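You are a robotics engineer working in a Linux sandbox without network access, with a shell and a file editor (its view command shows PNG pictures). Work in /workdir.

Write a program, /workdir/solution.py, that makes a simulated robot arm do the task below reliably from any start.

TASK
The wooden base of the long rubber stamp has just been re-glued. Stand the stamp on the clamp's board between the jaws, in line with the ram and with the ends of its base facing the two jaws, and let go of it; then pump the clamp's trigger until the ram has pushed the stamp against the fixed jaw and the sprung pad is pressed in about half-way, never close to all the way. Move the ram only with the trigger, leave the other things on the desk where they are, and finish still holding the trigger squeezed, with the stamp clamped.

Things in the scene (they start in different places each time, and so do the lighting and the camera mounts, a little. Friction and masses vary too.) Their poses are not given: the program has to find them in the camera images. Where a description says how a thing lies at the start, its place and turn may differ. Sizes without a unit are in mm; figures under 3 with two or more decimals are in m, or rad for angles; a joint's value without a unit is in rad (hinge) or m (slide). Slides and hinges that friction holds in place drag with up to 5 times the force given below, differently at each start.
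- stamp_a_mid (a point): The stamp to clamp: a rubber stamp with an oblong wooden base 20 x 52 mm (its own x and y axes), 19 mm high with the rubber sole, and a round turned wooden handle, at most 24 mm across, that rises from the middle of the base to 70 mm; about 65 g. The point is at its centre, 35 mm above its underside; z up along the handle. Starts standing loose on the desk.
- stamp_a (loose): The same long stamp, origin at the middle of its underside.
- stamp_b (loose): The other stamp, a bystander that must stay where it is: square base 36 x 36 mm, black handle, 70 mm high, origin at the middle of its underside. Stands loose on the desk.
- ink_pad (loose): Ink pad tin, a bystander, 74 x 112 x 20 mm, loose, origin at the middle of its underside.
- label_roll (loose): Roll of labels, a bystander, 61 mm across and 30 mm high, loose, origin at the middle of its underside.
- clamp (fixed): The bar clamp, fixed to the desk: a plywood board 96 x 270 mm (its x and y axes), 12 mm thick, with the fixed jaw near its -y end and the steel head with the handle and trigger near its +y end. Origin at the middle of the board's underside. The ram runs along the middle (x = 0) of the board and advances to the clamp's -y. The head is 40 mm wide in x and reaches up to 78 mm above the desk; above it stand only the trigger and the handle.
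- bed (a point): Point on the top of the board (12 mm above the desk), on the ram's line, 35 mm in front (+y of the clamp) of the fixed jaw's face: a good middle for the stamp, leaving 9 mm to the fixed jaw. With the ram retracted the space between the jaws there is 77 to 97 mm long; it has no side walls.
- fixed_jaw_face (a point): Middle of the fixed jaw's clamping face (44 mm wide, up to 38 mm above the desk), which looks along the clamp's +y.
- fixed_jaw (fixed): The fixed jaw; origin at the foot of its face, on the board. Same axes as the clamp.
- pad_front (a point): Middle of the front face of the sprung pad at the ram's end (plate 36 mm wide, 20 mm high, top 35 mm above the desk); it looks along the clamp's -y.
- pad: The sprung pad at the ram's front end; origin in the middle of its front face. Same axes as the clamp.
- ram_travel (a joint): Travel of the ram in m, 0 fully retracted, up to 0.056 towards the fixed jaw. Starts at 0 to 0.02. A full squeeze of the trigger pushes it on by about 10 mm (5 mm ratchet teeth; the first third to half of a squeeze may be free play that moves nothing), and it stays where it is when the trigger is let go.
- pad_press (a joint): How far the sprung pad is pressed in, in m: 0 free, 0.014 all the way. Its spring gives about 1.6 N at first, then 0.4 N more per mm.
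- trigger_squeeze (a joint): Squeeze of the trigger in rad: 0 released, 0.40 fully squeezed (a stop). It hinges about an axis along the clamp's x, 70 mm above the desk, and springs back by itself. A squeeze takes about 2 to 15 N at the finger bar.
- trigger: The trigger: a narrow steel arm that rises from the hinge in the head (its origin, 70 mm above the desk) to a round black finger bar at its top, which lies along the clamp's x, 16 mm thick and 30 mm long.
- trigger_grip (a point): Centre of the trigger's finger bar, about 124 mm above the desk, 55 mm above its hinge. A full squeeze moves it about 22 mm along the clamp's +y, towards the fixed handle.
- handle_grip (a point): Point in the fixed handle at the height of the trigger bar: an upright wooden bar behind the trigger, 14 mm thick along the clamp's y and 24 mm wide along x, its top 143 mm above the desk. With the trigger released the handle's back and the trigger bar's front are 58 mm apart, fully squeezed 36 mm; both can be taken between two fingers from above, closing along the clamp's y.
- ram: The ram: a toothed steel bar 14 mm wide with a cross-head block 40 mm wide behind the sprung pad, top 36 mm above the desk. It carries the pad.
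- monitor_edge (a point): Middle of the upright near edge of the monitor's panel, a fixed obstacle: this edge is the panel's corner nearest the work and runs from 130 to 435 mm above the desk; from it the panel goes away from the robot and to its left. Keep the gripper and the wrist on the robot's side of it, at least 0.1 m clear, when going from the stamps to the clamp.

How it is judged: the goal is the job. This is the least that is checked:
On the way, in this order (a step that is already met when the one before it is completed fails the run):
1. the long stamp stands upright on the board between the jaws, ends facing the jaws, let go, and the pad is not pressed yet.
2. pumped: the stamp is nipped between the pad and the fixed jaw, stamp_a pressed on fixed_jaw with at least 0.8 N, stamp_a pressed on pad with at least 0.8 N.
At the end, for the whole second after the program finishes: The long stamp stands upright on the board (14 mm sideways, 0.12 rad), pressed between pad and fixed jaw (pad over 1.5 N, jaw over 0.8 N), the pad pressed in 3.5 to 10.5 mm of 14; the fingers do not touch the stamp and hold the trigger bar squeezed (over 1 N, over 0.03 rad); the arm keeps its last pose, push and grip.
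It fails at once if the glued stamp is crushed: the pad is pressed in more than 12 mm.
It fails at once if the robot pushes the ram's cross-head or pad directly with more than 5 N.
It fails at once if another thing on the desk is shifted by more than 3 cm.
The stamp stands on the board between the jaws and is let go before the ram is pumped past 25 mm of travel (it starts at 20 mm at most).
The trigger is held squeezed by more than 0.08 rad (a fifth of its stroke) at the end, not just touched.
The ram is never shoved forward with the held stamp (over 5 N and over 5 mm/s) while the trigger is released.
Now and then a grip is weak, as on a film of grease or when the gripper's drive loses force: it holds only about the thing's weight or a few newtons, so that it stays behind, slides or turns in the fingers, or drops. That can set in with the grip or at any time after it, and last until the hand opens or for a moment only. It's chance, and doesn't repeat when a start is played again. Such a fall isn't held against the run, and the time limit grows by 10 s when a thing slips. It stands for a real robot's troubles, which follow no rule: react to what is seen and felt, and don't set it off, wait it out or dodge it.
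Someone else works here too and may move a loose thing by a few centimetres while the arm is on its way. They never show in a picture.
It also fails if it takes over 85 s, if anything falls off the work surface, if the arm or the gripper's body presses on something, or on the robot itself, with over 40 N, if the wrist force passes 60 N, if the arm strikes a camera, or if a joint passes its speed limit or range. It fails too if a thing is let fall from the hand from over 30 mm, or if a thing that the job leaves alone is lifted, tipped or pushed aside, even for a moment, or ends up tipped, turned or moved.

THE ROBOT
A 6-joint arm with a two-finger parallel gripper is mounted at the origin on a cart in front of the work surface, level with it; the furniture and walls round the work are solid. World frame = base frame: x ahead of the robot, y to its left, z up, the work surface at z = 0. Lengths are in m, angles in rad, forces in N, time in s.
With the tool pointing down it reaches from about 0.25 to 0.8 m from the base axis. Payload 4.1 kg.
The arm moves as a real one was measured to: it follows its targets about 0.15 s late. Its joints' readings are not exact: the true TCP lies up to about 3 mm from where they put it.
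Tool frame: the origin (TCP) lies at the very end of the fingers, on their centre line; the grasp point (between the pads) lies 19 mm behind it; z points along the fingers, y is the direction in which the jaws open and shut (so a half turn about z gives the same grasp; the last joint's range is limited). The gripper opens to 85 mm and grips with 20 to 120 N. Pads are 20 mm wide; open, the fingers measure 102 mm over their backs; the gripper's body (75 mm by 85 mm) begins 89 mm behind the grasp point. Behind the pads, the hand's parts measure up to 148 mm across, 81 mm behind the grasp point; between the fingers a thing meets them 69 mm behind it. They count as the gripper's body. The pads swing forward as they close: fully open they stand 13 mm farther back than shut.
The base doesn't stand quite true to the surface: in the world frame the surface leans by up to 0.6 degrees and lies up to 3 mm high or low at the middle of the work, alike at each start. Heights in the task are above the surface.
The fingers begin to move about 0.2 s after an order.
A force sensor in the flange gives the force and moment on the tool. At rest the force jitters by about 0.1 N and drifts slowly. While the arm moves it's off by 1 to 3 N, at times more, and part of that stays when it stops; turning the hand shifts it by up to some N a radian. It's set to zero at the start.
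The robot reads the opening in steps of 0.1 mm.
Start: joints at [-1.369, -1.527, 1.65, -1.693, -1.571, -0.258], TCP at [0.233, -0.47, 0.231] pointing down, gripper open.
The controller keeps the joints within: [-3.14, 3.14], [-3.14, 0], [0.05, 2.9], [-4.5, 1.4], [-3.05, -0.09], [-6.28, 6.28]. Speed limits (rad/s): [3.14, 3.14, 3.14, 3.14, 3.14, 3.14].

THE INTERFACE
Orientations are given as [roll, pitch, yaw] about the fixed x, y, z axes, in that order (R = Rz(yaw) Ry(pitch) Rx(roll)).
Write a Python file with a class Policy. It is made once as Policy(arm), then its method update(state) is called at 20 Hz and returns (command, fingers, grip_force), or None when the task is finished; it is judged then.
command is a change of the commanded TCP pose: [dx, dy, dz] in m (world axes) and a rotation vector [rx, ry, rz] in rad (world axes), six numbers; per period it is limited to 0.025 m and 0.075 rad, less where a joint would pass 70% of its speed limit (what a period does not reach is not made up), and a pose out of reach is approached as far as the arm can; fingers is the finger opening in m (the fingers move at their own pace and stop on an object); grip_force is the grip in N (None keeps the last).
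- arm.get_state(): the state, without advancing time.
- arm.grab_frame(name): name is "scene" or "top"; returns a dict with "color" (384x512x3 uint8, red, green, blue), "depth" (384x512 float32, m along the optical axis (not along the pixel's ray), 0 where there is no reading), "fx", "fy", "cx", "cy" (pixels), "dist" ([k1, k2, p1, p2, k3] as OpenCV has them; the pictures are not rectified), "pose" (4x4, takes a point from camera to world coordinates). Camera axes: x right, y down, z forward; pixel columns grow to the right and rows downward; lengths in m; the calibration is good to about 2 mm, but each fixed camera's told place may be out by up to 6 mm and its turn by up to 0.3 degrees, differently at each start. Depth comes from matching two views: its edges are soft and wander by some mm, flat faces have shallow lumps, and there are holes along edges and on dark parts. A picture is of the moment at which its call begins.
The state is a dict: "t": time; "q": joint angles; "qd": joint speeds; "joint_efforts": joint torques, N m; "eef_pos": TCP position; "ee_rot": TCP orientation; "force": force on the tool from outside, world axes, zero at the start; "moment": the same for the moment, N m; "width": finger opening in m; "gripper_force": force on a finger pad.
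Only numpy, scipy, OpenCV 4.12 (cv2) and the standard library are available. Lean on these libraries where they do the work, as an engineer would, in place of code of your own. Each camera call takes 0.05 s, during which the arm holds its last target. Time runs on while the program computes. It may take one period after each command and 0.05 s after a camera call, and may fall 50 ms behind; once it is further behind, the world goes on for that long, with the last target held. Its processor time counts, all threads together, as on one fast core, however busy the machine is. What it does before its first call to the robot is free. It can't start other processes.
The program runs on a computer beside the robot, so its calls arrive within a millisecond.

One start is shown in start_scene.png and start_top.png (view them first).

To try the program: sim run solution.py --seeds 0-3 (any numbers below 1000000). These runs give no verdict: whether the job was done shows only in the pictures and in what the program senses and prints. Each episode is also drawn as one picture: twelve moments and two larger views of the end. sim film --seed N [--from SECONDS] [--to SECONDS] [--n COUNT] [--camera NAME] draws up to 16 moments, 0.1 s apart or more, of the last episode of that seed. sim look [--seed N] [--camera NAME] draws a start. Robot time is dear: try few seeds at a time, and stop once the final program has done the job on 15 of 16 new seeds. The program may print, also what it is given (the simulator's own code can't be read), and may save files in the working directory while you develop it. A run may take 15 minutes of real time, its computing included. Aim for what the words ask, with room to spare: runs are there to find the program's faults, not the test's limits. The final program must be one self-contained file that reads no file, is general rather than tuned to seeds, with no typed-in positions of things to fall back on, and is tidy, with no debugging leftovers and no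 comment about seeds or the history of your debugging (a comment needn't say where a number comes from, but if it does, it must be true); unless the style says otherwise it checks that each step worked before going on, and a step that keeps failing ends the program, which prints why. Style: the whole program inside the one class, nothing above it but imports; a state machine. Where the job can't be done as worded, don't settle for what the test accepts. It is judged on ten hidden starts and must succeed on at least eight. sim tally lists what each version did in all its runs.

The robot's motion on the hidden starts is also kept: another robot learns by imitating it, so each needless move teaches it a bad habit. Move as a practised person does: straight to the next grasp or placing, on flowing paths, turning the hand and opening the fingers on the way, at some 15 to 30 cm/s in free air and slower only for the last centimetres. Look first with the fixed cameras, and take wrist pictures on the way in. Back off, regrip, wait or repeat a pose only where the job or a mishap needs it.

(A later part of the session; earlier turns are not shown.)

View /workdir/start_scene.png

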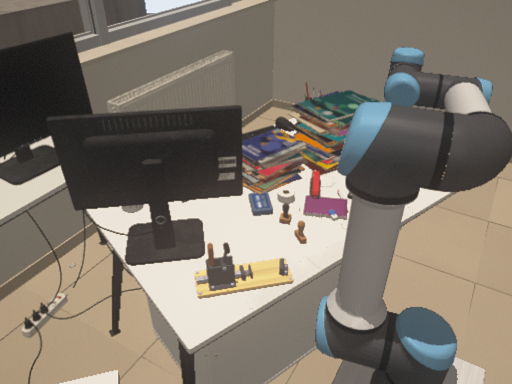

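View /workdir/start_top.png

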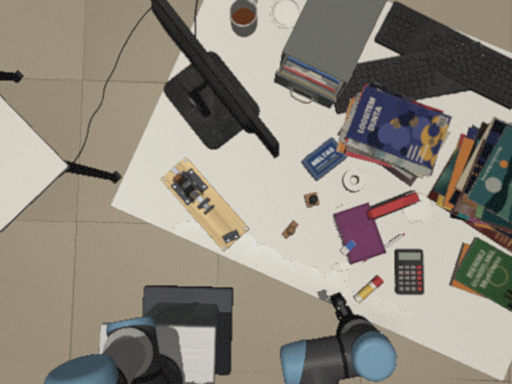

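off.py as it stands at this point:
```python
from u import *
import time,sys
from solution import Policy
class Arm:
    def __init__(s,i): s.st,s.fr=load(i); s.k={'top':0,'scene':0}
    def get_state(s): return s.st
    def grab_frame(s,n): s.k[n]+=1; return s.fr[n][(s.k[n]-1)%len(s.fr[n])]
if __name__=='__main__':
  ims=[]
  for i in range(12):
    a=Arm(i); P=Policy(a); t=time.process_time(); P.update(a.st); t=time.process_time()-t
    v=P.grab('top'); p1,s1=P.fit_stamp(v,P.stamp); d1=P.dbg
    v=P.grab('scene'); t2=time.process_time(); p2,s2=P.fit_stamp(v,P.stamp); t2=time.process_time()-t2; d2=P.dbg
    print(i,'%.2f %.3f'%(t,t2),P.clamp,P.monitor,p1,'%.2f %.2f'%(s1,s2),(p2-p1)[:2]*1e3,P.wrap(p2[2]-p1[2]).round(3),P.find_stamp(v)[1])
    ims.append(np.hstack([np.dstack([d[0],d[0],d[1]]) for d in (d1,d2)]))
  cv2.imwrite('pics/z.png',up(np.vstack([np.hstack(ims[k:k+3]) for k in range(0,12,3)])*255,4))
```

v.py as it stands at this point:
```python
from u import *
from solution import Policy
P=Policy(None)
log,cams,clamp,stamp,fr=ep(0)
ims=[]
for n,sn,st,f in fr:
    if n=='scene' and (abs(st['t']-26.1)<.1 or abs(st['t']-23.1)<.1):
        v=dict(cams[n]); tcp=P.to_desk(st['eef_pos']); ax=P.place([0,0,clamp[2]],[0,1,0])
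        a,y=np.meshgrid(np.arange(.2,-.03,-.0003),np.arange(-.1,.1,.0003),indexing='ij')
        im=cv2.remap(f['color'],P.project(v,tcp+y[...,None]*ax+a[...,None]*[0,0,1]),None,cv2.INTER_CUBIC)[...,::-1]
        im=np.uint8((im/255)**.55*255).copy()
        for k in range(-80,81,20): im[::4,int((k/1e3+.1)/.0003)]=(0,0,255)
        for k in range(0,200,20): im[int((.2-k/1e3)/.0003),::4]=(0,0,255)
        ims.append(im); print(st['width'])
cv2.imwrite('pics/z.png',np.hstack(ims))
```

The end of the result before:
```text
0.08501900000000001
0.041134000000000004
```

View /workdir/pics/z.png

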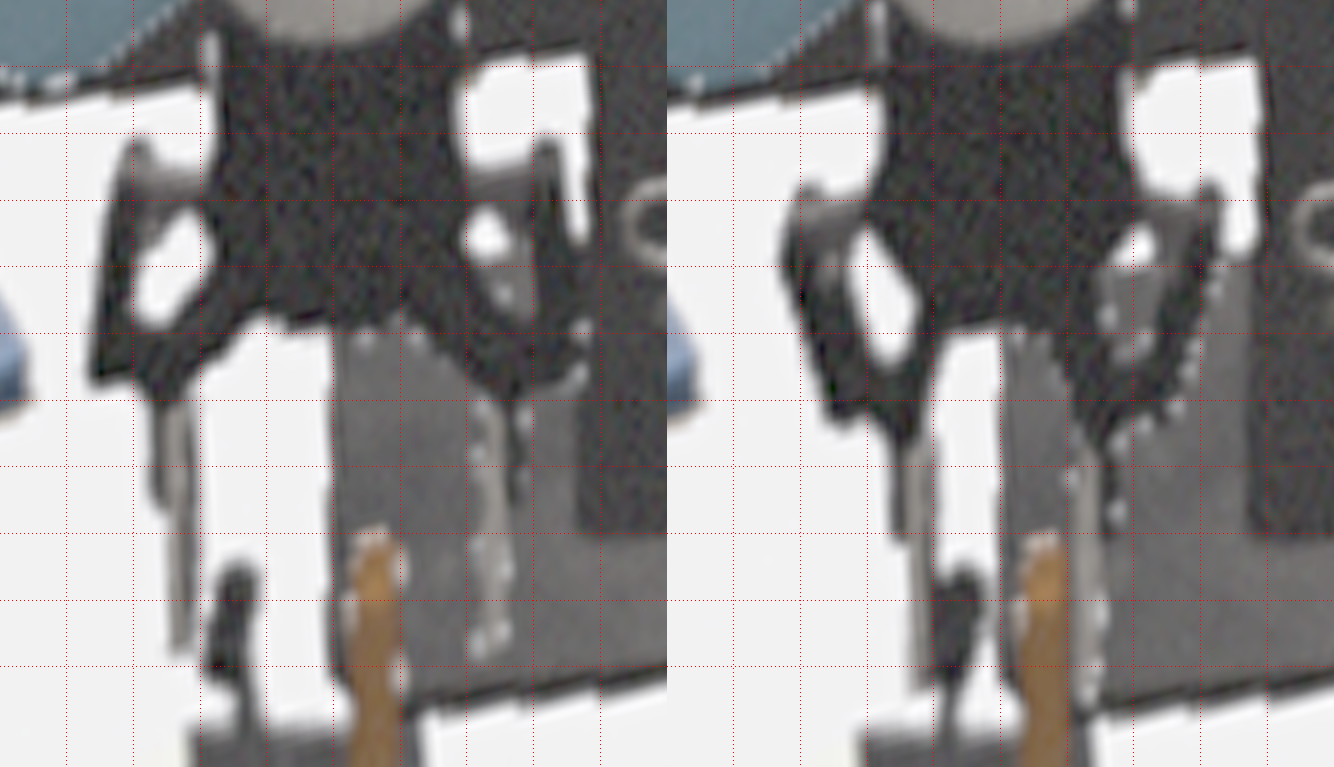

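```bash
cd /workdir; cp solution.py v1.py; cat > solution.py <<'E'
import cv2
import numpy as np
from scipy.interpolate import BSpline
from scipy.ndimage import gaussian_filter1d
from scipy.optimize import least_squares
from scipy.spatial.transform import Rotation


class Policy:
    """Stands the long stamp in the bar clamp and pumps the trigger until the pad is half pressed in.

    A state machine: each state is a method that runs once a period. Everything is worked out in the
    desk frame (the world frame with the desk's lean taken out). A thing's pose is [x, y, yaw]. A hand
    pose is [x, y, z, yaw, tilt]: the hand leans by tilt towards yaw and closes across that direction.
    """

    DT = 0.05
    TRIES = 5

    # The rig.
    LEAN = Rotation.from_euler("y", 0.45, degrees=True)
    LEAN_PIVOT = np.array([0.45, -0.15, 0.0])
    REACH = 0.8
    WRIST_CAP = 0.348               # from the TCP back to the rim of the blue cap on the tool axis
    FULL_OPENING = 0.085
    GRIP = 25.0

    # The clamp, in its own frame. The fixed jaw sits askew, so the stamp meets it with a corner.
    BOARD = np.array([0.048, 0.135, 0.012])     # half width, half length, thickness
    BED_Y = -0.0675
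    NIP_Y = -0.048                  # middle of the pad's plate when the stamp is just nipped
    PAD_START_Y = (-0.029, -0.002)
    FREE_SPACING = 0.0233           # middle of the pad's plate to middle of the cross-head, unpressed
    BAR_FRONT_Y = 0.034
    TRIGGER_Z = 0.103               # height of the TCP when pumping

    # Pumping: the hand stands still, centred on the squeezed trigger and the handle.
    BAR_TO_TCP = 0.040
    SQUEEZED_OPENING = 0.035
    BITE_OPENING = 0.068            # opening at which the ram starts to move
    RAM_PER_OPENING = 0.3
    PRESS = 0.007
    PRESS_RANGE = (0.0055, 0.0100)

    # Picking and carrying.
    STAMP_OPENING = 0.044
    CARRY_Z = 0.105
    MONITOR_BOTTOM = 0.13
    MONITOR_CLEARANCE = 0.16        # from the edge to the hand's axis
    GOOD_FIT = 0.62

    def __init__(self, arm):
        self.arm = arm
        self.state, self.since = self.survey, 0.0
        self.goal = self.sent = None
        self.velocity = np.zeros(3)
        self.fingers = self.FULL_OPENING
        self.cameras = {}
        self.failures = {}
        self.stamp_parts = [self.box(0.0093, 0.0253, 0.0185),
                            self.turned([(0.0075, 0.019), (0.006, 0.031)]),
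                            self.turned([(0.006, 0.031), (0.0107, 0.054), (0.0112, 0.059), (0.009, 0.065), (0.0045, 0.069)])]

    # ------------------------------------------------------------------ main loop

    def update(self, state):
        self.sense(state)
        if self.sent is None:
            self.goal = np.r_[self.tcp, self.turn.as_euler("xyz")[2], 0]
            self.sent = (self.tcp, self.turn)
        self.state()
        if self.state is None:
            return None
        return self.command(), self.fingers, self.GRIP

    def sense(self, state):
        self.t, self.width, self.pinch = state["t"], state["width"], state["gripper_force"]
        self.tcp = self.to_desk(state["eef_pos"])
        self.turn = self.LEAN.inv() * Rotation.from_euler("xyz", state["ee_rot"])
        self.upthrust = state["force"][2]

    def command(self):
        """The step towards the goal, small enough for the controller to take it whole."""
        position, turn = self.sent
        step = self.goal[:3] - position
        spin = (self.hand_turn(*self.goal[3:]) * turn.inv()).as_rotvec()
        step /= max(1, np.linalg.norm(step) / 0.022)
        spin /= max(1, np.linalg.norm(spin) / 0.065)
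        self.sent = (position + step, Rotation.from_rotvec(spin) * turn)
        return np.r_[self.LEAN.apply(step), self.LEAN.apply(spin)]

    def enter(self, state):
        self.state, self.since = state, self.t

    def stop(self, why):
        print(why)
        self.state = None

    def may_retry(self, trouble):
        """Counts a failure; ends the program if the same one keeps coming back."""
        self.failures[trouble] = self.failures.get(trouble, 0) + 1
        if self.failures[trouble] >= self.TRIES:
            self.stop(f"Giving up: {trouble}, {self.TRIES} times.")
            return False
        print(f"{self.t:.1f} s: {trouble}; trying again.")
        return True

    # ------------------------------------------------------------------ states: the stamp

    def survey(self):
        top, scene = self.grab("top"), self.grab("scene")
        top["pose"][:2, 3] -= self.wrist_cap_error(top)
        self.clamp = self.find_board(top)
        if self.clamp is None:
            self.may_retry("the clamp is not seen")
            return
        scene["pose"][:2, 3] += (self.clamp - self.fit_board(scene, self.clamp))[:2]
        found = self.find_stamp([top, scene])
        if found is None:
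            self.may_retry("the long stamp is not seen")
            return
        (self.stamp, score), (in_scene, scene_score) = max(found, key=lambda fit: fit[1] > self.GOOD_FIT), found[1]
        self.scene_bias = self.difference(self.stamp, in_scene) if scene_score > self.GOOD_FIT else np.zeros(3)
        self.pad_y, _ = self.gauge_ram(top, *self.PAD_START_Y)
        self.map_obstacles(top)
        self.sense(self.arm.get_state())
        self.plan_reach()

    def plan_reach(self):
        yaw = self.nearest_yaw(self.stamp[2] + np.pi / 2)
        tilt = self.clear_tilt(yaw)
        self.grasp_z = 0.006 + 0.011 * abs(np.sin(tilt))
        grasp = np.r_[self.stamp[:2], self.floor(self.stamp) + self.grasp_z]
        points = [grasp + rise * self.up_the_hand(yaw, tilt) for rise in (0.125, 0.07, 0)]
        if self.goal[2] < 0.095:
            self.halt()
            points.insert(0, self.goal[:3] + (0.13 - self.goal[2]) * self.up_the_hand(*self.goal[3:]))
        self.plan(points, yaw, tilt, turn_by=0.1)
        self.fingers, self.rest = self.STAMP_OPENING, self.upthrust
        self.enter(self.reach)

    def reach(self):
        if self.tcp[2] > 0.075 and self.t - self.looked > 0.2 and self.stamp_has_moved():
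            if self.may_retry("the stamp has been moved"):
                self.plan_reach()
        elif self.tcp[2] < 0.09 and self.upthrust - self.rest > 8:
            self.start_over("the fingers landed on something")
        elif self.follow() and np.linalg.norm(self.tcp - self.goal[:3]) < 0.012:
            self.fingers = 0.0
            self.enter(self.grasp)

    def grasp(self):
        if self.pinch > 0.8 * self.GRIP and 0.017 < self.width < 0.026:
            self.plan_carry()
        elif self.t - self.since > 0.9:
            self.start_over("no firm grip on the stamp")

    def plan_carry(self):
        yaw, tilt = self.goal[3:]
        bed = self.place(self.clamp, [0, self.BED_Y, self.BOARD[2] + self.grasp_z + 0.002])
        if np.linalg.norm(bed[:2] - self.goal[:2]) < 0.025:
            points = [self.goal[:3] + [0, 0, 0.015], bed + [0, 0, 0.015], bed]
        else:
            lifted = self.goal[:3] + (self.CARRY_Z - self.goal[2]) * self.up_the_hand(yaw, tilt)
            over = np.r_[bed[:2], self.CARRY_Z]
            points = [(self.goal[:3] + lifted) / 2, *self.round_monitor(lifted, over), over - [0, 0, 0.04], bed]
        # A leaning hand must lean towards the fixed jaw, away from the trigger.
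        yaw = self.nearest_yaw(self.clamp[2] - np.copysign(np.pi / 2, tilt), 2 * np.pi if tilt else np.pi)
        self.picked_at, self.held_width, self.rest, self.slipped = self.goal[:3].copy(), None, None, False
        self.plan(points, yaw, tilt, turn_from=0.07, turn_by=0.06, end_speed=0.012)
        self.enter(self.carry)

    def carry(self):
        arrived = self.follow()
        if self.t - self.since < 0.12:
            self.held_width, self.rest = self.width, self.upthrust
            return
        self.slipped |= abs(self.width - self.held_width) > 0.001 or self.pinch < 0.5 * self.GRIP
        over_bed = np.linalg.norm(self.goal[:2] - self.path[-1, :2]) < 0.004
        if self.width < 0.008:
            self.start_over("the stamp slipped out of the fingers")
        elif self.slipped and np.linalg.norm(self.tcp[:2] - self.picked_at[:2]) < 0.015 and not over_bed:
            self.halt()
            self.lowest = self.picked_at[2]
            self.enter(self.put_back)
        elif arrived or over_bed and self.slipped:
            self.goal[3:] = self.path[-1, 3:]
            self.lowest = self.path[-1, 2] - 0.002
            self.enter(self.set_down)
        elif over_bed and self.upthrust - self.rest > 10:
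            self.slipped = True
            self.let_go()

    def lower(self):
        """One period of feeling downwards; true once the stamp stands on something."""
        self.velocity = np.zeros(3)
        self.goal[2] -= (0.04 if self.goal[2] > self.lowest + 0.004 else 0.012) * self.DT
        settled = self.t - self.since > 0.15
        return self.upthrust - self.rest > (3.5 if settled else 10) or self.goal[2] < self.lowest - 0.007

    def put_back(self):
        if self.lower():
            self.start_over("the stamp slid in the fingers")

    def set_down(self):
        self.slipped |= abs(self.width - self.held_width) > 0.001
        if self.lower():
            self.let_go()

    def let_go(self):
        self.halt()
        self.fingers = self.STAMP_OPENING
        self.enter(self.release)

    def release(self):
        if self.width > self.STAMP_OPENING - 0.014:
            x, y = self.goal[:2]
            entry = self.BAR_FRONT_Y + 0.031
            down = self.place(self.clamp, [[0, entry, 0.185], [0, entry, 0.14], [0, entry, 0.11], [0, entry + 0.006, self.TRIGGER_Z]])
            self.plan([[x, y, 0.09], [x, y, 0.175], *down], self.nearest_yaw(self.clamp[2]), 0, turn_from=0.07, turn_by=0.05)
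            self.rest = self.upthrust
            self.enter(self.leave_stamp)
        elif self.t - self.since > 2:
            self.stop("Giving up: the fingers do not open.")

    def leave_stamp(self):
        self.follow()
        if self.tcp[2] < 0.125:
            return
        bed = np.r_[self.place(self.clamp, [0, self.BED_Y, 0])[:2], self.clamp[2]]
        found = self.find_stamp([self.grab("scene")], near=bed)
        if found is None:
            well_placed = not self.slipped
        else:
            x, y, _ = self.local(self.clamp, np.r_[found[0][0][:2], 0])
            well_placed = abs(x) < 0.008 and abs(y - self.BED_Y) < 0.015 and abs(self.difference(found[0][0], bed)[2]) < 0.2
        if well_placed:
            self.fingers = self.FULL_OPENING
            self.enter(self.to_trigger)
        else:
            self.start_over("the stamp does not stand in line between the jaws")

    def start_over(self, trouble):
        if self.may_retry(trouble):
            self.halt()
            self.fingers = self.STAMP_OPENING
            self.enter(self.open_hand)

    def open_hand(self):
        if self.width > self.STAMP_OPENING - 0.01 or self.t - self.since > 1:
            rise = max(0.125 - self.goal[2], 0.001)
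            self.plan([self.goal[:3] + rise * self.up_the_hand(*self.goal[3:])], *self.goal[3:])
            self.enter(self.look_again)

    def look_again(self):
        if not self.follow() or self.tcp[2] < 0.115 or self.t - self.looked < 0.3:
            return
        found = self.find_stamp([self.grab("scene")])
        if found:
            self.stamp = found[0][0] + self.scene_bias * [1, 1, 0] * (self.floor(found[0][0]) == 0)
            self.scene_bias = self.stamp - found[0][0]
            self.plan_reach()
        else:
            self.may_retry("the stamp is not seen standing")

    # ------------------------------------------------------------------ states: the trigger

    def to_trigger(self):
        self.follow()
        if self.upthrust - self.rest > 12:
            self.halt()
            self.stop("Giving up: the fingers landed on the trigger or the handle.")
        elif self.t > self.times[-1] - 0.1:
            self.enter(self.feel_trigger)

    def feel_trigger(self):
        """Begins the first squeeze gently and centres the hand by where the finger meets the bar."""
        self.follow()
        self.fingers -= 0.003
        if self.pinch > 0.4:
            bar_front = self.local(self.clamp, self.tcp)[1] - self.width / 2 - 0.0008
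            self.goal[:3] = self.place(self.clamp, [0, bar_front + self.BAR_TO_TCP, self.TRIGGER_Z])
            self.fingers = self.SQUEEZED_OPENING
            self.enter(self.squeeze)
        elif self.width < 0.05:
            self.stop("Giving up: the trigger is not between the fingers.")

    def squeeze(self):
        stalled = self.t - self.since > 1.2
        if self.width > self.fingers + 0.0015 and not stalled:
            return
        before = self.pad_y
        to_go = self.ram_to_go()
        if stalled:
            self.next_stroke(to_go, "the trigger does not give")
        elif to_go < 0.003:
            self.enter(self.hold)
        else:
            self.next_stroke(to_go, "the ram does not advance" if before - self.pad_y < 0.001 else None)

    def next_stroke(self, to_go, trouble=None):
        if trouble is None or self.may_retry(trouble):
            self.next_opening = max(self.BITE_OPENING - max(to_go, 0.001) / self.RAM_PER_OPENING, self.SQUEEZED_OPENING)
            self.fingers = self.FULL_OPENING
            self.enter(self.ease_off)

    def ease_off(self):
        # The fingers obey late: ordered shut at this opening, they still open fully first.
        if self.width > self.FULL_OPENING - 0.02 and self.t - self.since > 0.3:
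            self.fingers = self.next_opening
            self.enter(self.squeeze)
        elif self.t - self.since > 2:
            self.stop("Giving up: the fingers do not open.")

    def hold(self):
        if self.t - self.since < 0.3:
            return
        to_go = self.ram_to_go()
        press = self.PRESS - to_go
        if press > self.PRESS_RANGE[1]:
            self.stop(f"The pad is pressed in too far ({1000 * press:.1f} mm) and the ram cannot be drawn back.")
        elif press > self.PRESS_RANGE[0] and self.pinch > 0.7:
            self.stop(f"Clamped: the pad is pressed in {1000 * press:.1f} mm and the trigger is held.")
        elif press > self.PRESS_RANGE[0]:
            self.next_stroke(0, "the trigger is not held")
        elif self.fingers > self.SQUEEZED_OPENING + 0.003:
            self.fingers = max(self.fingers - to_go / self.RAM_PER_OPENING, self.SQUEEZED_OPENING)
            self.enter(self.squeeze)
        else:
            self.next_stroke(to_go)

    def ram_to_go(self):
        """Looks at the ram; returns how far it has still to advance."""
        self.pad_y, press = self.gauge_ram(self.grab("scene"), max(self.pad_y - 0.016, self.NIP_Y - 0.007), self.pad_y + 0.003)
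        gap = self.pad_y - self.NIP_Y
        if gap > 0.007:
            return gap + self.PRESS
        return self.PRESS - press + (max(gap, 0) if press < 0.002 else 0)

    # ------------------------------------------------------------------ motion

    def halt(self):
        self.goal[:3], self.velocity = self.tcp, np.zeros(3)

    def nearest_yaw(self, yaw, period=np.pi):
        return self.goal[3] + self.wrap(yaw - self.goal[3], period)

    def clear_tilt(self, yaw):
        """The least lean along the stamp with which the hand's way in misses everything around it.

        Small leans are left out: they would catch the knob with the edges of the pads.
        """
        offsets = self.obstacles - np.r_[self.stamp[:2], self.floor(self.stamp) + 0.008]
        clearances = {}
        for tilt in (0, 0.38, -0.38, 0.5, -0.5, 0.62, -0.62):
            x, y, z = np.abs(offsets @ self.hand_turn(yaw, tilt).as_matrix()).T
            half_x = np.interp(z, [0.06, 0.07], [0.011, 0.02])
            half_y = np.interp(z, [0.04, 0.065, 0.075, 0.12], [0.03, 0.034, 0.053, 0.067])
            fingers = np.hypot(np.maximum(x - half_x, 0), np.maximum(y - half_y, 0))
            body = np.where(z > 0.1, np.hypot(x, y) - 0.043, 1)
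            clearances[tilt] = (np.minimum(fingers, body) - self.margins).min()
            if clearances[tilt] > 0:
                return tilt
        return max(clearances, key=clearances.get)

    def round_monitor(self, start, end):
        """Points from start to end, bowed out towards the robot where they would pass near the monitor's edge."""
        points = np.linspace(start, end, max(3, int(np.linalg.norm(end - start) / 0.05) + 2))
        for point in points[1:-1]:
            away = point[:2] - self.monitor_edge
            away[0] = min(away[0], -0.02)
            if np.linalg.norm(away) < self.MONITOR_CLEARANCE:
                point[:2] = self.monitor_edge + away * self.MONITOR_CLEARANCE / np.linalg.norm(away)
        return points

    def plan(self, points, yaw, tilt, turn_from=0.0, turn_by=0.0, end_speed=0.0, top_speed=0.27, accel=0.7):
        """Times a smooth path that rounds the points and ends on the last one.

        The hand turns on the way, from turn_from metres after the start to turn_by metres before the end.
        """
        speed = np.linalg.norm(self.velocity)
        lead = [self.goal[:3] + 0.1 * self.velocity] if speed > 0.02 else []
        control = np.array([self.goal[:3], *lead, *points])
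        degree = min(2, len(control) - 1)
        knots = np.r_[[0] * degree, np.linspace(0, 1, len(control) - degree + 1), [1] * degree]
        path = BSpline(knots, control, degree)(np.linspace(0, 1, 200))
        ds = np.maximum(np.linalg.norm(np.diff(path, axis=0), axis=1), 1e-7)
        s = np.r_[0, np.cumsum(ds)]
        straight = min(1, 0.7 * s[-1] / (turn_from + turn_by + 1e-9))
        u = np.clip((s - straight * turn_from) / (s[-1] - straight * (turn_from + turn_by)), 0, 1)
        angles = self.goal[3:] + np.outer(u * u * (3 - 2 * u), [yaw, tilt] - self.goal[3:])
        bend = np.linalg.norm(np.gradient(np.gradient(path, s, axis=0), s, axis=0), axis=1)
        twist = np.linalg.norm(np.gradient(angles, s, axis=0), axis=1)
        v = np.min([np.sqrt(1.5 * accel / (bend + 1e-6)), 1.25 / (twist + 1e-6), 0.04 + 4 * (s[-1] - s)], axis=0).clip(max=top_speed)
        v[0], v[-1] = speed, end_speed
        for i in range(1, len(v)):
            v[i] = min(v[i], np.sqrt(v[i - 1] ** 2 + 2 * accel * ds[i - 1]))
        for i in range(len(v) - 2, 0, -1):
            v[i] = min(v[i], np.sqrt(v[i + 1] ** 2 + 2 * accel * ds[i]))
        self.times = self.t + np.r_[0, np.cumsum(2 * ds / (v[1:] + v[:-1]))]
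        self.path = np.c_[path, angles]

    def follow(self):
        """Moves the goal along the planned path; true at its end."""
        self.goal, ahead = np.array([np.interp(self.t + self.DT * np.array([1, 2]), self.times, column) for column in self.path.T]).T
        self.velocity = (ahead - self.goal)[:3] / self.DT
        return self.t + self.DT >= self.times[-1]

    # ------------------------------------------------------------------ geometry

    @staticmethod
    def wrap(angle, period=np.pi):
        return (angle + period / 2) % period - period / 2

    def difference(self, pose, other):
        return np.r_[pose[:2] - other[:2], self.wrap(pose[2] - other[2])]

    @staticmethod
    def hand_turn(yaw, tilt):
        return Rotation.from_euler("xyz", [np.pi, tilt, yaw])

    @staticmethod
    def up_the_hand(yaw, tilt):
        """The way back along the hand's axis, per unit of height."""
        return np.array([np.tan(tilt) * np.cos(yaw), np.tan(tilt) * np.sin(yaw), 1])

    @staticmethod
    def box(half_x, half_y, height):
        return np.array([[x, y, z] for x in (-half_x, half_x) for y in (-half_y, half_y) for z in (0, height)])

    @staticmethod
    def turned(profile):
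        return np.array([[r * np.cos(a), r * np.sin(a), z] for r, z in profile for a in np.arange(14) * np.pi / 7])

    @staticmethod
    def place(pose, points):
        c, s = np.cos(pose[2]), np.sin(pose[2])
        return np.asarray(points, float) @ [[c, s, 0], [-s, c, 0], [0, 0, 1]] + [pose[0], pose[1], 0]

    def local(self, pose, points):
        return self.place([0, 0, -pose[2]], np.asarray(points) - [pose[0], pose[1], 0])

    def to_desk(self, point):
        return self.LEAN.inv().apply(point - self.LEAN_PIVOT) + self.LEAN_PIVOT

    def floor(self, pose):
        """Height of what a thing at this pose stands on: the clamp's board or the desk."""
        return self.BOARD[2] * (np.abs(self.local(self.clamp, np.r_[pose[:2], 0])[:2]) < self.BOARD[:2]).all()

    # ------------------------------------------------------------------ cameras

    def grab(self, name):
        frame = self.arm.grab_frame(name)
        self.t = self.looked = self.arm.get_state()["t"]
        if name not in self.cameras:
            self.cameras[name] = self.level_camera(frame)
        camera = self.cameras[name]
        return dict(camera, rgb=frame["color"] / camera["white"], points=self.cloud(camera, frame["depth"]))

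    def level_camera(self, frame):
        """Corrects a camera's told tilt and height by the desk's plane, and takes the desk's colour as white."""
        matrix = np.array([[frame["fx"], 0, frame["cx"]], [0, frame["fy"], frame["cy"]], [0, 0, 1]])
        dist, pose, (rows, cols) = np.array(frame["dist"]), np.array(frame["pose"]), frame["depth"].shape
        rays = cv2.initInverseRectificationMap(matrix, dist, None, np.eye(3), (cols, rows), cv2.CV_32FC1)
        camera = dict(matrix=matrix, dist=dist, pose=pose, rays=np.dstack([*rays, np.ones((rows, cols), np.float32)]))
        points = self.cloud(camera, frame["depth"])
        desk = (np.abs(points[..., 2]) < 0.025) & (points[..., 0] > 0.1) & (np.hypot(points[..., 0], points[..., 1]) < 0.9)
        white = np.median(frame["color"][desk], axis=0)
        desk &= cv2.inRange(frame["color"], white - 20, white + 20) > 0
        points = points[cv2.erode(desk.astype(np.uint8), np.ones((5, 5))) > 0].astype(float)
        slope = np.linalg.lstsq(np.c_[points[:, :2], np.ones(len(points))], points[:, 2], rcond=None)[0]
        normal = np.r_[-slope[:2], 1] / np.linalg.norm(np.r_[slope[:2], 1])
        pose[:3, :3] = Rotation.from_rotvec(np.cross(normal, [0, 0, 1])).as_matrix() @ pose[:3, :3]
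        pose[:3, 3] = [*self.to_desk(pose[:3, 3])[:2], normal @ (pose[:3, 3] - points.mean(axis=0))]
        return dict(camera, white=white.astype(np.float32))

    def wrist_cap_error(self, view):
        """How far from its known place the camera puts the arm's blue wrist cap."""
        known = self.tcp + self.turn.apply([0, 0, -self.WRIST_CAP])
        spokes, radii = self.turned([(1, 0)]), np.linspace(0.022, 0.055, 34)
        spokes = np.vstack([self.place([0, 0, yaw], spokes) for yaw in np.arange(3) * np.pi / 21])
        centre = known.copy()
        for _ in range(2):
            grid = centre + radii[:, None] * spokes[:, None]
            shown = self.project(view, grid)[:, -1, 1] < len(view["rgb"]) - 2
            rim = self.falling_edge(self.sample(view, view["rgb"][..., 2] - view["rgb"][..., 0], grid), radii)
            centre[:2] += np.linalg.lstsq(np.c_[spokes[:, :2], np.ones(len(spokes))][shown], rim[shown], rcond=None)[0][:2]
        return (centre - known)[:2] if shown.mean() > 0.55 else np.zeros(2)

    @staticmethod
    def cloud(camera, depth):
        depth = np.where(depth > 0, depth, np.nan).astype(np.float32)
        return cv2.transform(camera["rays"] * depth[..., None], camera["pose"][:3])

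    @staticmethod
    def project(view, points):
        seen = (points - view["pose"][:3, 3]) @ view["pose"][:3, :3]
        pixels = cv2.projectPoints(seen.reshape(-1, 3), np.zeros(3), np.zeros(3), view["matrix"], view["dist"])[0]
        return pixels.reshape(*points.shape[:-1], 2).astype(np.float32)

    def sample(self, view, image, points):
        return cv2.remap(image, self.project(view, points), None, cv2.INTER_LINEAR)

    @staticmethod
    def falling_edge(profiles, positions):
        drop = np.maximum(-np.diff(profiles), 0) ** 2 + 1e-9
        return drop @ (positions[1:] + positions[:-1]) / 2 / drop.sum(axis=1)

    # ------------------------------------------------------------------ seeing the clamp and the surroundings

    def find_board(self, view):
        points, (red, green, blue) = view["points"], cv2.split(view["rgb"])
        wood = (red - blue > 0.12) & (green - blue > 0.08) & (green > 0.5) & (np.abs(points[..., 2] - self.BOARD[2]) < 0.015)
        count, labels, stats, _ = cv2.connectedComponentsWithStats(cv2.morphologyEx(wood.astype(np.uint8), cv2.MORPH_CLOSE, np.ones((3, 3))))
        if count < 2:
            return None
        board = points[wood & (labels == 1 + stats[1:, cv2.CC_STAT_AREA].argmax())]
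        (x, y), size, angle = cv2.minAreaRect(np.ascontiguousarray(board[:, :2]))
        pose = np.array([x, y, np.radians(angle) + (np.pi / 2 if size[0] > size[1] else 0)])
        head = self.local(pose, points[(points[..., 2] > 0.06) & (points[..., 2] < 0.16)])
        head = head[(np.abs(head[:, :2]) < [0.03, self.BOARD[1]]).all(axis=1)]
        if len(head) == 0 or np.abs(np.sort(size) - 2 * self.BOARD[:2]).max() > 0.025:
            return None
        pose[2] += np.pi * (head[:, 1].mean() < 0)
        return self.fit_board(view, pose)

    def fit_board(self, view, pose):
        """Refines the clamp's pose on the outline of its board."""
        warmth = view["rgb"][..., 0] - view["rgb"][..., 2]
        across = np.linspace(-0.009, 0.009, 19)
        side = np.linspace(-0.115, 0.115, 40)
        end = np.r_[np.linspace(-0.036, -0.022, 8), np.linspace(0.022, 0.036, 8)]
        for _ in range(4):
            rows, offsets = [], []
            for normal, along in zip(np.array([[1, 0, 0], [-1, 0, 0], [0, 1, 0], [0, -1, 0]]), (side, side, end, end)):
                middle, outward = normal * self.BOARD, self.place([0, 0, pose[2]], normal)
                faces_camera = outward @ (view["pose"][:3, 3] - self.place(pose, middle)) > 0
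                middle[2] = 0 if faces_camera else self.BOARD[2]
                grid = middle + along[:, None, None] * np.cross([0, 0, 1], normal) + across[:, None] * normal
                offsets.append(self.falling_edge(self.sample(view, warmth, self.place(pose, grid)), across))
                rows.append(np.c_[np.tile(outward[:2], (len(along), 1)), -along])
            rows, offsets = np.vstack(rows), np.concatenate(offsets)
            pose = pose + least_squares(lambda d: rows @ d - offsets, np.zeros(3), loss="soft_l1", f_scale=0.001).x
        return pose

    def gauge_ram(self, view, low, high):
        """Where the pad is (between low and high along the clamp) and how far it is pressed in.

        The pad's plate and the cross-head show as two dark bars on the side of the ram away from the camera.
        """
        step = 0.0002
        along = np.arange(low - 0.01, high + 0.036, step)
        y, x = np.meshgrid(along, np.linspace(0.004, 0.016, 7) * -np.sign(self.local(self.clamp, view["pose"][:3, 3])[0]))
        strip = self.place(self.clamp, np.dstack([x, y, np.full_like(x, 0.033)]))
        brightness = self.sample(view, view["rgb"], strip)[..., 0].mean(axis=0)
        pad, cross_head = (gaussian_filter1d(brightness, sigma / step, order=2) * sigma ** 2 for sigma in (0.002, 0.003))
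        spacing = along - along[:, None]
        possible = ((along >= low) & (along <= high))[:, None] & (spacing > 0.010) & (spacing < 0.0255)
        i, j = np.unravel_index(np.where(possible, pad[:, None] + cross_head, -np.inf).argmax(), possible.shape)
        return along[i], self.FREE_SPACING - spacing[i, j]

    def map_obstacles(self, view):
        """Points that the hand must miss, each with the room to leave, and the monitor's near edge."""
        points = view["points"]
        height = np.nan_to_num(points[..., 2], nan=-1)
        distance = np.linalg.norm(points[..., :2] - self.stamp[:2].astype(np.float32), axis=2)
        panel = points[(height > 0.38) & (height < 0.46) & (points[..., 0] > self.tcp[0] + 0.2)][:, :2]
        panel = panel[np.argsort(np.linalg.norm(panel, axis=1) + panel[:, 1])[:900]]
        self.monitor_edge = np.median(panel[:15], axis=0)
        panel = np.vstack([np.c_[panel, np.full(len(panel), z)] for z in self.MONITOR_BOTTOM + np.array([0, 0.03, 0.1, 0.2])])
        steady = cv2.morphologyEx(height, cv2.MORPH_GRADIENT, np.ones((3, 3))) < 0.03
        things = points[steady & (height > 0.025) & (height < 0.2) & (distance > 0.035) & (distance < 0.2)]
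        self.obstacles = np.vstack([panel, things])
        self.margins = np.r_[np.full(len(panel), 0.018), np.full(len(things), 0.006)]

    # ------------------------------------------------------------------ seeing the stamp

    @staticmethod
    def brownness(rgb):
        red, green, blue = cv2.split(rgb)
        return np.minimum(red - green, 2 * (green - blue)) / (red + 0.03)

    def stamp_has_moved(self):
        found = self.find_stamp([self.grab("scene")], near=self.stamp)
        if found is None:
            return False
        shift = self.difference(found[0][0] + self.scene_bias, self.stamp)
        moved = np.linalg.norm(shift[:2]) > 0.005 or abs(shift[2]) > 0.25
        if moved:
            self.stamp = self.stamp + shift
        return moved

    def find_stamp(self, views, near=None):
        """The standing stamp's (pose, score) in each view, tried at every brown thing of the knob's height."""
        centre, radius = (np.zeros(2), self.REACH) if near is None else (near[:2], 0.09)
        guesses = []
        for view in views:
            points = view["points"]
            knobs = (self.brownness(view["rgb"]) > 0.08) & (points[..., 2] > 0.048) & (points[..., 2] < 0.09)
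            _, labels, stats, _ = cv2.connectedComponentsWithStats(knobs.astype(np.uint8))
            for i in np.flatnonzero((stats[:, cv2.CC_STAT_AREA] > 12) & (stats[:, cv2.CC_STAT_AREA] < 200)):
                guess = points[knobs][labels[knobs] == i].mean(axis=0)[:2]
                if np.linalg.norm(guess - centre) < radius and all(np.linalg.norm(guess - other) > 0.015 for other in guesses):
                    guesses.append(guess)
        fits = [[self.fit_stamp(view, guess) for view in views] for guess in guesses]
        fits = [fit for fit in fits if max(score for _, score in fit) > self.GOOD_FIT]
        return max(fits, key=lambda fit: sum(score for _, score in fit), default=None)

    def fit_stamp(self, view, guess):
        """Fits the stamp's silhouette to the brown pixels; the score is their overlap, from 0 to 1."""
        size, fine, floor = 48, 4, self.floor(guess)
        corner = np.round(self.project(view, np.r_[guess, floor + 0.03])).astype(int) - size // 2
        rgb = cv2.getRectSubPix(view["rgb"], (size, size), tuple(map(float, corner + (size - 1) / 2)))

        def silhouette(parts, pose):
            canvas = np.zeros((size * fine, size * fine), np.uint8)
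            for part in parts:
                pixels = (self.project(view, self.place(pose, part)) - corner + 0.5) * fine - 0.5
                cv2.fillConvexPoly(canvas, cv2.convexHull(np.round(pixels * 16).astype(np.int32)), 255, shift=4)
            return cv2.GaussianBlur(cv2.resize(canvas, (size, size), interpolation=cv2.INTER_AREA) / np.float32(255), (5, 5), 0.6)

        def draw(pose):
            return silhouette([part + [0, 0, floor] for part in self.stamp_parts], pose)

        def slopes(pose):
            return np.array([(draw(pose + d) - draw(pose - d)).ravel() / (2 * d.sum()) for d in np.diag(steps)]).T

        steps = [0.001, 0.001, 0.06]
        starts = [np.r_[guess, yaw] for yaw in np.arange(10) * np.pi / 10]
        shapes = np.array([draw(pose) for pose in starts])
        brown, board = self.brownness(rgb), silhouette([self.box(*self.BOARD)], self.clamp)
        level = max(np.percentile(brown[shapes.min(axis=0) > 0.5], 60), 0.1)
        bare = (board > 0.9) & (shapes.max(axis=0) < 0.1)
        background = 0.02 + board * (min(np.percentile(brown[bare], 70), 0.7 * level) if bare.any() else 0)
        seen = np.clip((brown - background) / (0.75 * (level - background) + 0.005), 0, 1)
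        start = starts[(shapes * (seen - 0.5)).sum(axis=(1, 2)).argmax()]
        pose = least_squares(lambda pose: (draw(pose) - seen).ravel(), start, slopes, method="lm", x_scale=steps, max_nfev=8).x
        model = draw(pose)
        around = cv2.dilate(model, np.ones((5, 5))) > 0.5
        self.dbg = (seen, model)
        return pose, np.minimum(model, seen)[around].sum() / max(np.maximum(model, seen)[around].sum(), 1)
E
cat > v.py <<'E'
from off import *
D=[]
for i in range(36):
    a=Arm(i); P=Policy(a); t=time.process_time(); P.update(a.st); t=time.process_time()-t
    v=P.grab('top'); s=P.grab('scene'); 
    sc=[]; f0=P.fit_stamp
    def f(v,g):
        r=f0(v,g); sc.append(r[1]); return r
    P.fit_stamp=f; r=P.find_stamp([v,s]); oth=np.array(sc).reshape(-1,2); oth=oth[np.argsort(-oth.sum(1))]
    t2=time.process_time(); P.find_stamp([P.grab('scene')],near=P.stamp); t2=time.process_time()-t2
    print(i,'%.2f %.3f'%(t,t2),P.stamp,'%.2f %.2f'%(r[0][1],r[1][1]),len(oth),oth[1:].max(0).round(2) if len(oth)>1 else '',(P.scene_bias*[1e3,1e3,1]).round(2),P.monitor_edge,'tilt',P.path[-1,4].round(2),'pad',(np.array(P.gauge_ram(v,*P.PAD_START_Y))*1e3).round(1),(np.array(P.gauge_ram(s,*P.PAD_START_Y))*1e3).round(1)); D.append(P.scene_bias)
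print(np.mean(D,0),np.std(D,0))
E
OMP_NUM_THREADS=1 python3 v.py
```

```text
0 0.26 0.029 [ 0.543  -0.3964 -0.1068] 0.85 0.89 2 [0.36 0.29] [ 1.4   0.28 -0.04] [ 0.605  -0.3013] tilt 0.0 pad [-16.8   0.3] [-16.4   0.1]
1 0.26 0.028 [ 0.4553 -0.3588  1.0662] 0.88 0.88 3 [0.47 0.49] [-0.61  0.68  0.05] [ 0.6038 -0.3027] tilt 0.0 pad [-11.8   1.5] [-11.2   1.5]
2 0.24 0.018 [ 0.4757 -0.3796  1.3098] 0.84 0.84 2 [0.44 0.26] [ 2.25 -3.76  0.08] [ 0.6037 -0.2986] tilt 0.0 pad [-21.2   0.3] [-18.2   0.5]
3 0.19 0.022 [ 0.5251 -0.3731  0.6194] 0.84 0.86 2 [0.48 0.32] [ 0.81 -2.09  0.04] [ 0.5995 -0.2981] tilt 0.0 pad [-17.2   1.9] [-13.2   3.1]
4 0.21 0.019 [ 0.465  -0.2686  0.6031] 0.89 0.83 2 [0.56 0.29] [-1.36  2.45  0.02] [ 0.602  -0.3005] tilt 0.0 pad [-23.8   2.1] [-22.6   0.3]
5 0.18 0.016 [ 0.5205 -0.4251  0.8453] 0.88 0.83 2 [0.49 0.19] [1.66 0.88 0.08] [ 0.605  -0.2976] tilt 0.0 pad [-6.4  1.9] [-6.8  2.1]
6 0.18 0.029 [ 0.4367 -0.4404  1.919 ] 0.87 0.84 2 [0.38 0.17] [ 0.79 -1.74  0.  ] [ 0.5981 -0.2968] tilt 0.0 pad [-19.6  -0.1] [-16.8   1.1]
7 0.20 0.020 [ 0.3542 -0.3427  0.8962] 0.86 0.88 2 [0.37 0.27] [ 1.59 -1.13  0.09] [ 0.5944 -0.2993] tilt 0.0 pad [-20.4   0.5] [-20.6   0.5]
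8 0.21 0.021 [ 0.3951 -0.4024  0.8738] 0.86 0.86 3 [0.53 0.52] [1.   0.33 0.07] [ 0.6012 -0.3018] tilt 0.0 pad [-8.2  1.9] [-5.   3.7]
9 0.19 0.019 [ 0.47   -0.346   0.7938] 0.90 0.91 3 [0.42 0.58] [1.81 0.76 0.03] [ 0.602  -0.3064] tilt 0.0 pad [-12.    0.9] [-14.    0.3]
10 0.22 0.017 [ 0.4997 -0.4063  2.3114] 0.88 0.82 3 [0.46 0.53] [ 2.37 -0.74  0.06] [ 0.6083 -0.2977] tilt 0.0 pad [-6.8  0.7] [-5.   6.5]
11 0.19 0.019 [ 0.4304 -0.3427  0.041 ] 0.89 0.88 3 [0.43 0.43] [-0.1   0.05 -0.03] [ 0.5998 -0.3011] tilt 0.0 pad [-26.   -0.1] [-24.2   0.5]
12 0.18 0.018 [ 0.5912 -0.3485  2.5452] 0.87 0.85 2 [0.39 0.3 ] [ 1.21 -1.42 -0.07] [ 0.6015 -0.2923] tilt 0.38 pad [-14.4   2.1] [-11.2   2.5]
13 0.22 0.019 [ 0.5844 -0.4116  1.3018] 0.86 0.85 3 [0.43 0.49] [ 1.85 -1.03  0.11] [ 0.5965 -0.3013] tilt 0.0 pad [-23.8   0.5] [-23.    0.5]
14 0.18 0.028 [ 0.5184 -0.3474  1.9086] 0.88 0.86 2 [0.42 0.27] [ 2.36 -0.56 -0.04] [ 0.6067 -0.3026] tilt 0.0 pad [-14.8   3.1] [-14.2   0.5]
15 0.17 0.019 [ 0.5307 -0.3841  2.962 ] 0.86 0.85 2 [0.43 0.31] [ 0.4   2.85 -0.09] [ 0.6002 -0.3005] tilt 0.0 pad [-23.    0.3] [-22.6   0.7]
16 0.18 0.019 [ 0.3896 -0.2994  0.0336] 0.87 0.89 2 [0.42 0.26] [2.39 0.4  0.02] [ 0.6047 -0.3015] tilt 0.0 pad [-15.8   0.7] [-14.8   0.3]
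17 0.22 0.024 [ 0.581  -0.3892  1.495 ] 0.87 0.86 3 [0.48 0.51] [ 3.11 -2.56  0.11] [ 0.5961 -0.3   ] tilt 0.0 pad [-5.6  1.1] [-4.6  0.1]
18 0.18 0.022 [ 0.5012 -0.3178 -0.041 ] 0.88 0.91 2 [0.29 0.27] [ 0.99  0.49 -0.03] [ 0.6011 -0.2955] tilt 0.0 pad [-21.6   1.3] [-19.4   0.5]
19 0.18 0.020 [ 0.5196 -0.3647  1.0709] 0.86 0.80 2 [0.39 0.32] [0.67 2.22 0.08] [ 0.6045 -0.2968] tilt 0.0 pad [-11.8  -0.7] [-11.4   0.3]
20 0.22 0.026 [ 0.3423 -0.4082  1.2216] 0.84 0.87 2 [0.41 0.33] [ 2.29 -0.33  0.1 ] [ 0.6026 -0.2997] tilt 0.0 pad [-18.6  -2.1] [-18.2   0.1]
21 0.23 0.020 [ 0.5123 -0.421  -0.0115] 0.84 0.84 3 [0.43 0.5 ] [ 0.8   0.44 -0.08] [ 0.6024 -0.2966] tilt 0.0 pad [-23.2   0.1] [-24.2   0.1]
22 0.22 0.020 [ 0.5374 -0.4795  0.6498] 0.86 0.84 3 [0.52 0.49] [0.27 2.69 0.05] [ 0.601  -0.3046] tilt 0.0 pad [-8.   2.1] [-5.6  1.5]
23 0.18 0.019 [ 0.5132 -0.2836  0.4621] 0.88 0.89 2 [0.46 0.38] [-1.33 -0.11  0.01] [ 0.6035 -0.303 ] tilt 0.0 pad [-21.    1.7] [-19.2   0.7]
24 0.18 0.020 [ 0.5404 -0.3528  2.6918] 0.88 0.84 2 [0.41 0.25] [ 0.92 -1.53 -0.11] [ 0.5986 -0.2929] tilt 0.0 pad [-21.    0.3] [-17.2   2.5]
25 0.18 0.019 [ 0.4542 -0.4053  0.8778] 0.88 0.85 2 [0.4  0.29] [ 2.64 -0.38  0.01] [ 0.6018 -0.2981] tilt 0.0 pad [-27.6   5.1] [-7.8  1.5]
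26 0.19 0.020 [ 0.4284 -0.4236  2.9573] 0.87 0.86 2 [0.42 0.29] [ 3.03  1.18 -0.06] [ 0.6067 -0.295 ] tilt 0.0 pad [-11.4  -0.3] [-10.2   2.3]
27 0.23 0.023 [ 0.5533 -0.4143  2.8569] 0.89 0.84 2 [0.36 0.31] [-1.63 -1.56 -0.1 ] [ 0.5963 -0.2984] tilt 0.0 pad [-16.4  -0.3] [-12.    2.3]
28 0.23 0.025 [ 0.4359 -0.3292  1.7163] 0.88 0.84 2 [0.45 0.25] [ 2.56  0.26 -0.04] [ 0.599  -0.3009] tilt 0.0 pad [-13.    0.5] [-12.8   2.1]
29 0.23 0.026 [ 0.6057 -0.3185  1.2158] 0.84 0.85 2 [0.45 0.3 ] [2.16 0.77 0.1 ] [ 0.5989 -0.2953] tilt -0.62 pad [-18.    0.9] [-16.    0.3]
30 0.22 0.028 [ 0.3893 -0.3588  2.1402] 0.85 0.87 2 [0.41 0.2 ] [ 3.24 -0.51 -0.02] [ 0.6063 -0.2957] tilt 0.0 pad [-6.2  0.7] [-5.6  1.9]
31 0.23 0.019 [ 0.566  -0.41    0.9896] 0.84 0.85 3 [0.48 0.52] [ 0.16 -1.    0.09] [ 0.6023 -0.3025] tilt 0.0 pad [-24.4   0.1] [-21.8   0.9]
32 0.18 0.018 [ 0.3967 -0.3678  0.4252] 0.88 0.83 2 [0.49 0.14] [0.48 3.45 0.03] [ 0.606  -0.2924] tilt 0.0 pad [-23.    1.7] [-21.8   0.7]
33 0.17 0.017 [ 0.5074 -0.3178  1.301 ] 0.88 0.87 2 [0.46 0.3 ] [1.15 2.77 0.08] [ 0.6009 -0.2994] tilt 0.0 pad [-9.4  1.9] [-8.8  1.7]
34 0.18 0.020 [ 0.4275 -0.4327  0.8293] 0.80 0.87 2 [0.35 0.22] [2.06 0.71 0.06] [ 0.602  -0.3015] tilt 0.0 pad [-23.6   1.3] [-18.6   3.7]
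35 0.21 0.024 [ 0.5498 -0.4585  0.9821] 0.88 0.86 2 [0.42 0.32] [ 0.01 -1.48  0.03] [ 0.5973 -0.3021] tilt 0.0 pad [-15.4  -0.1] [-13.4   2.1]
[0.0012 0.     0.0187] [0.0012 0.0016 0.0635]
```

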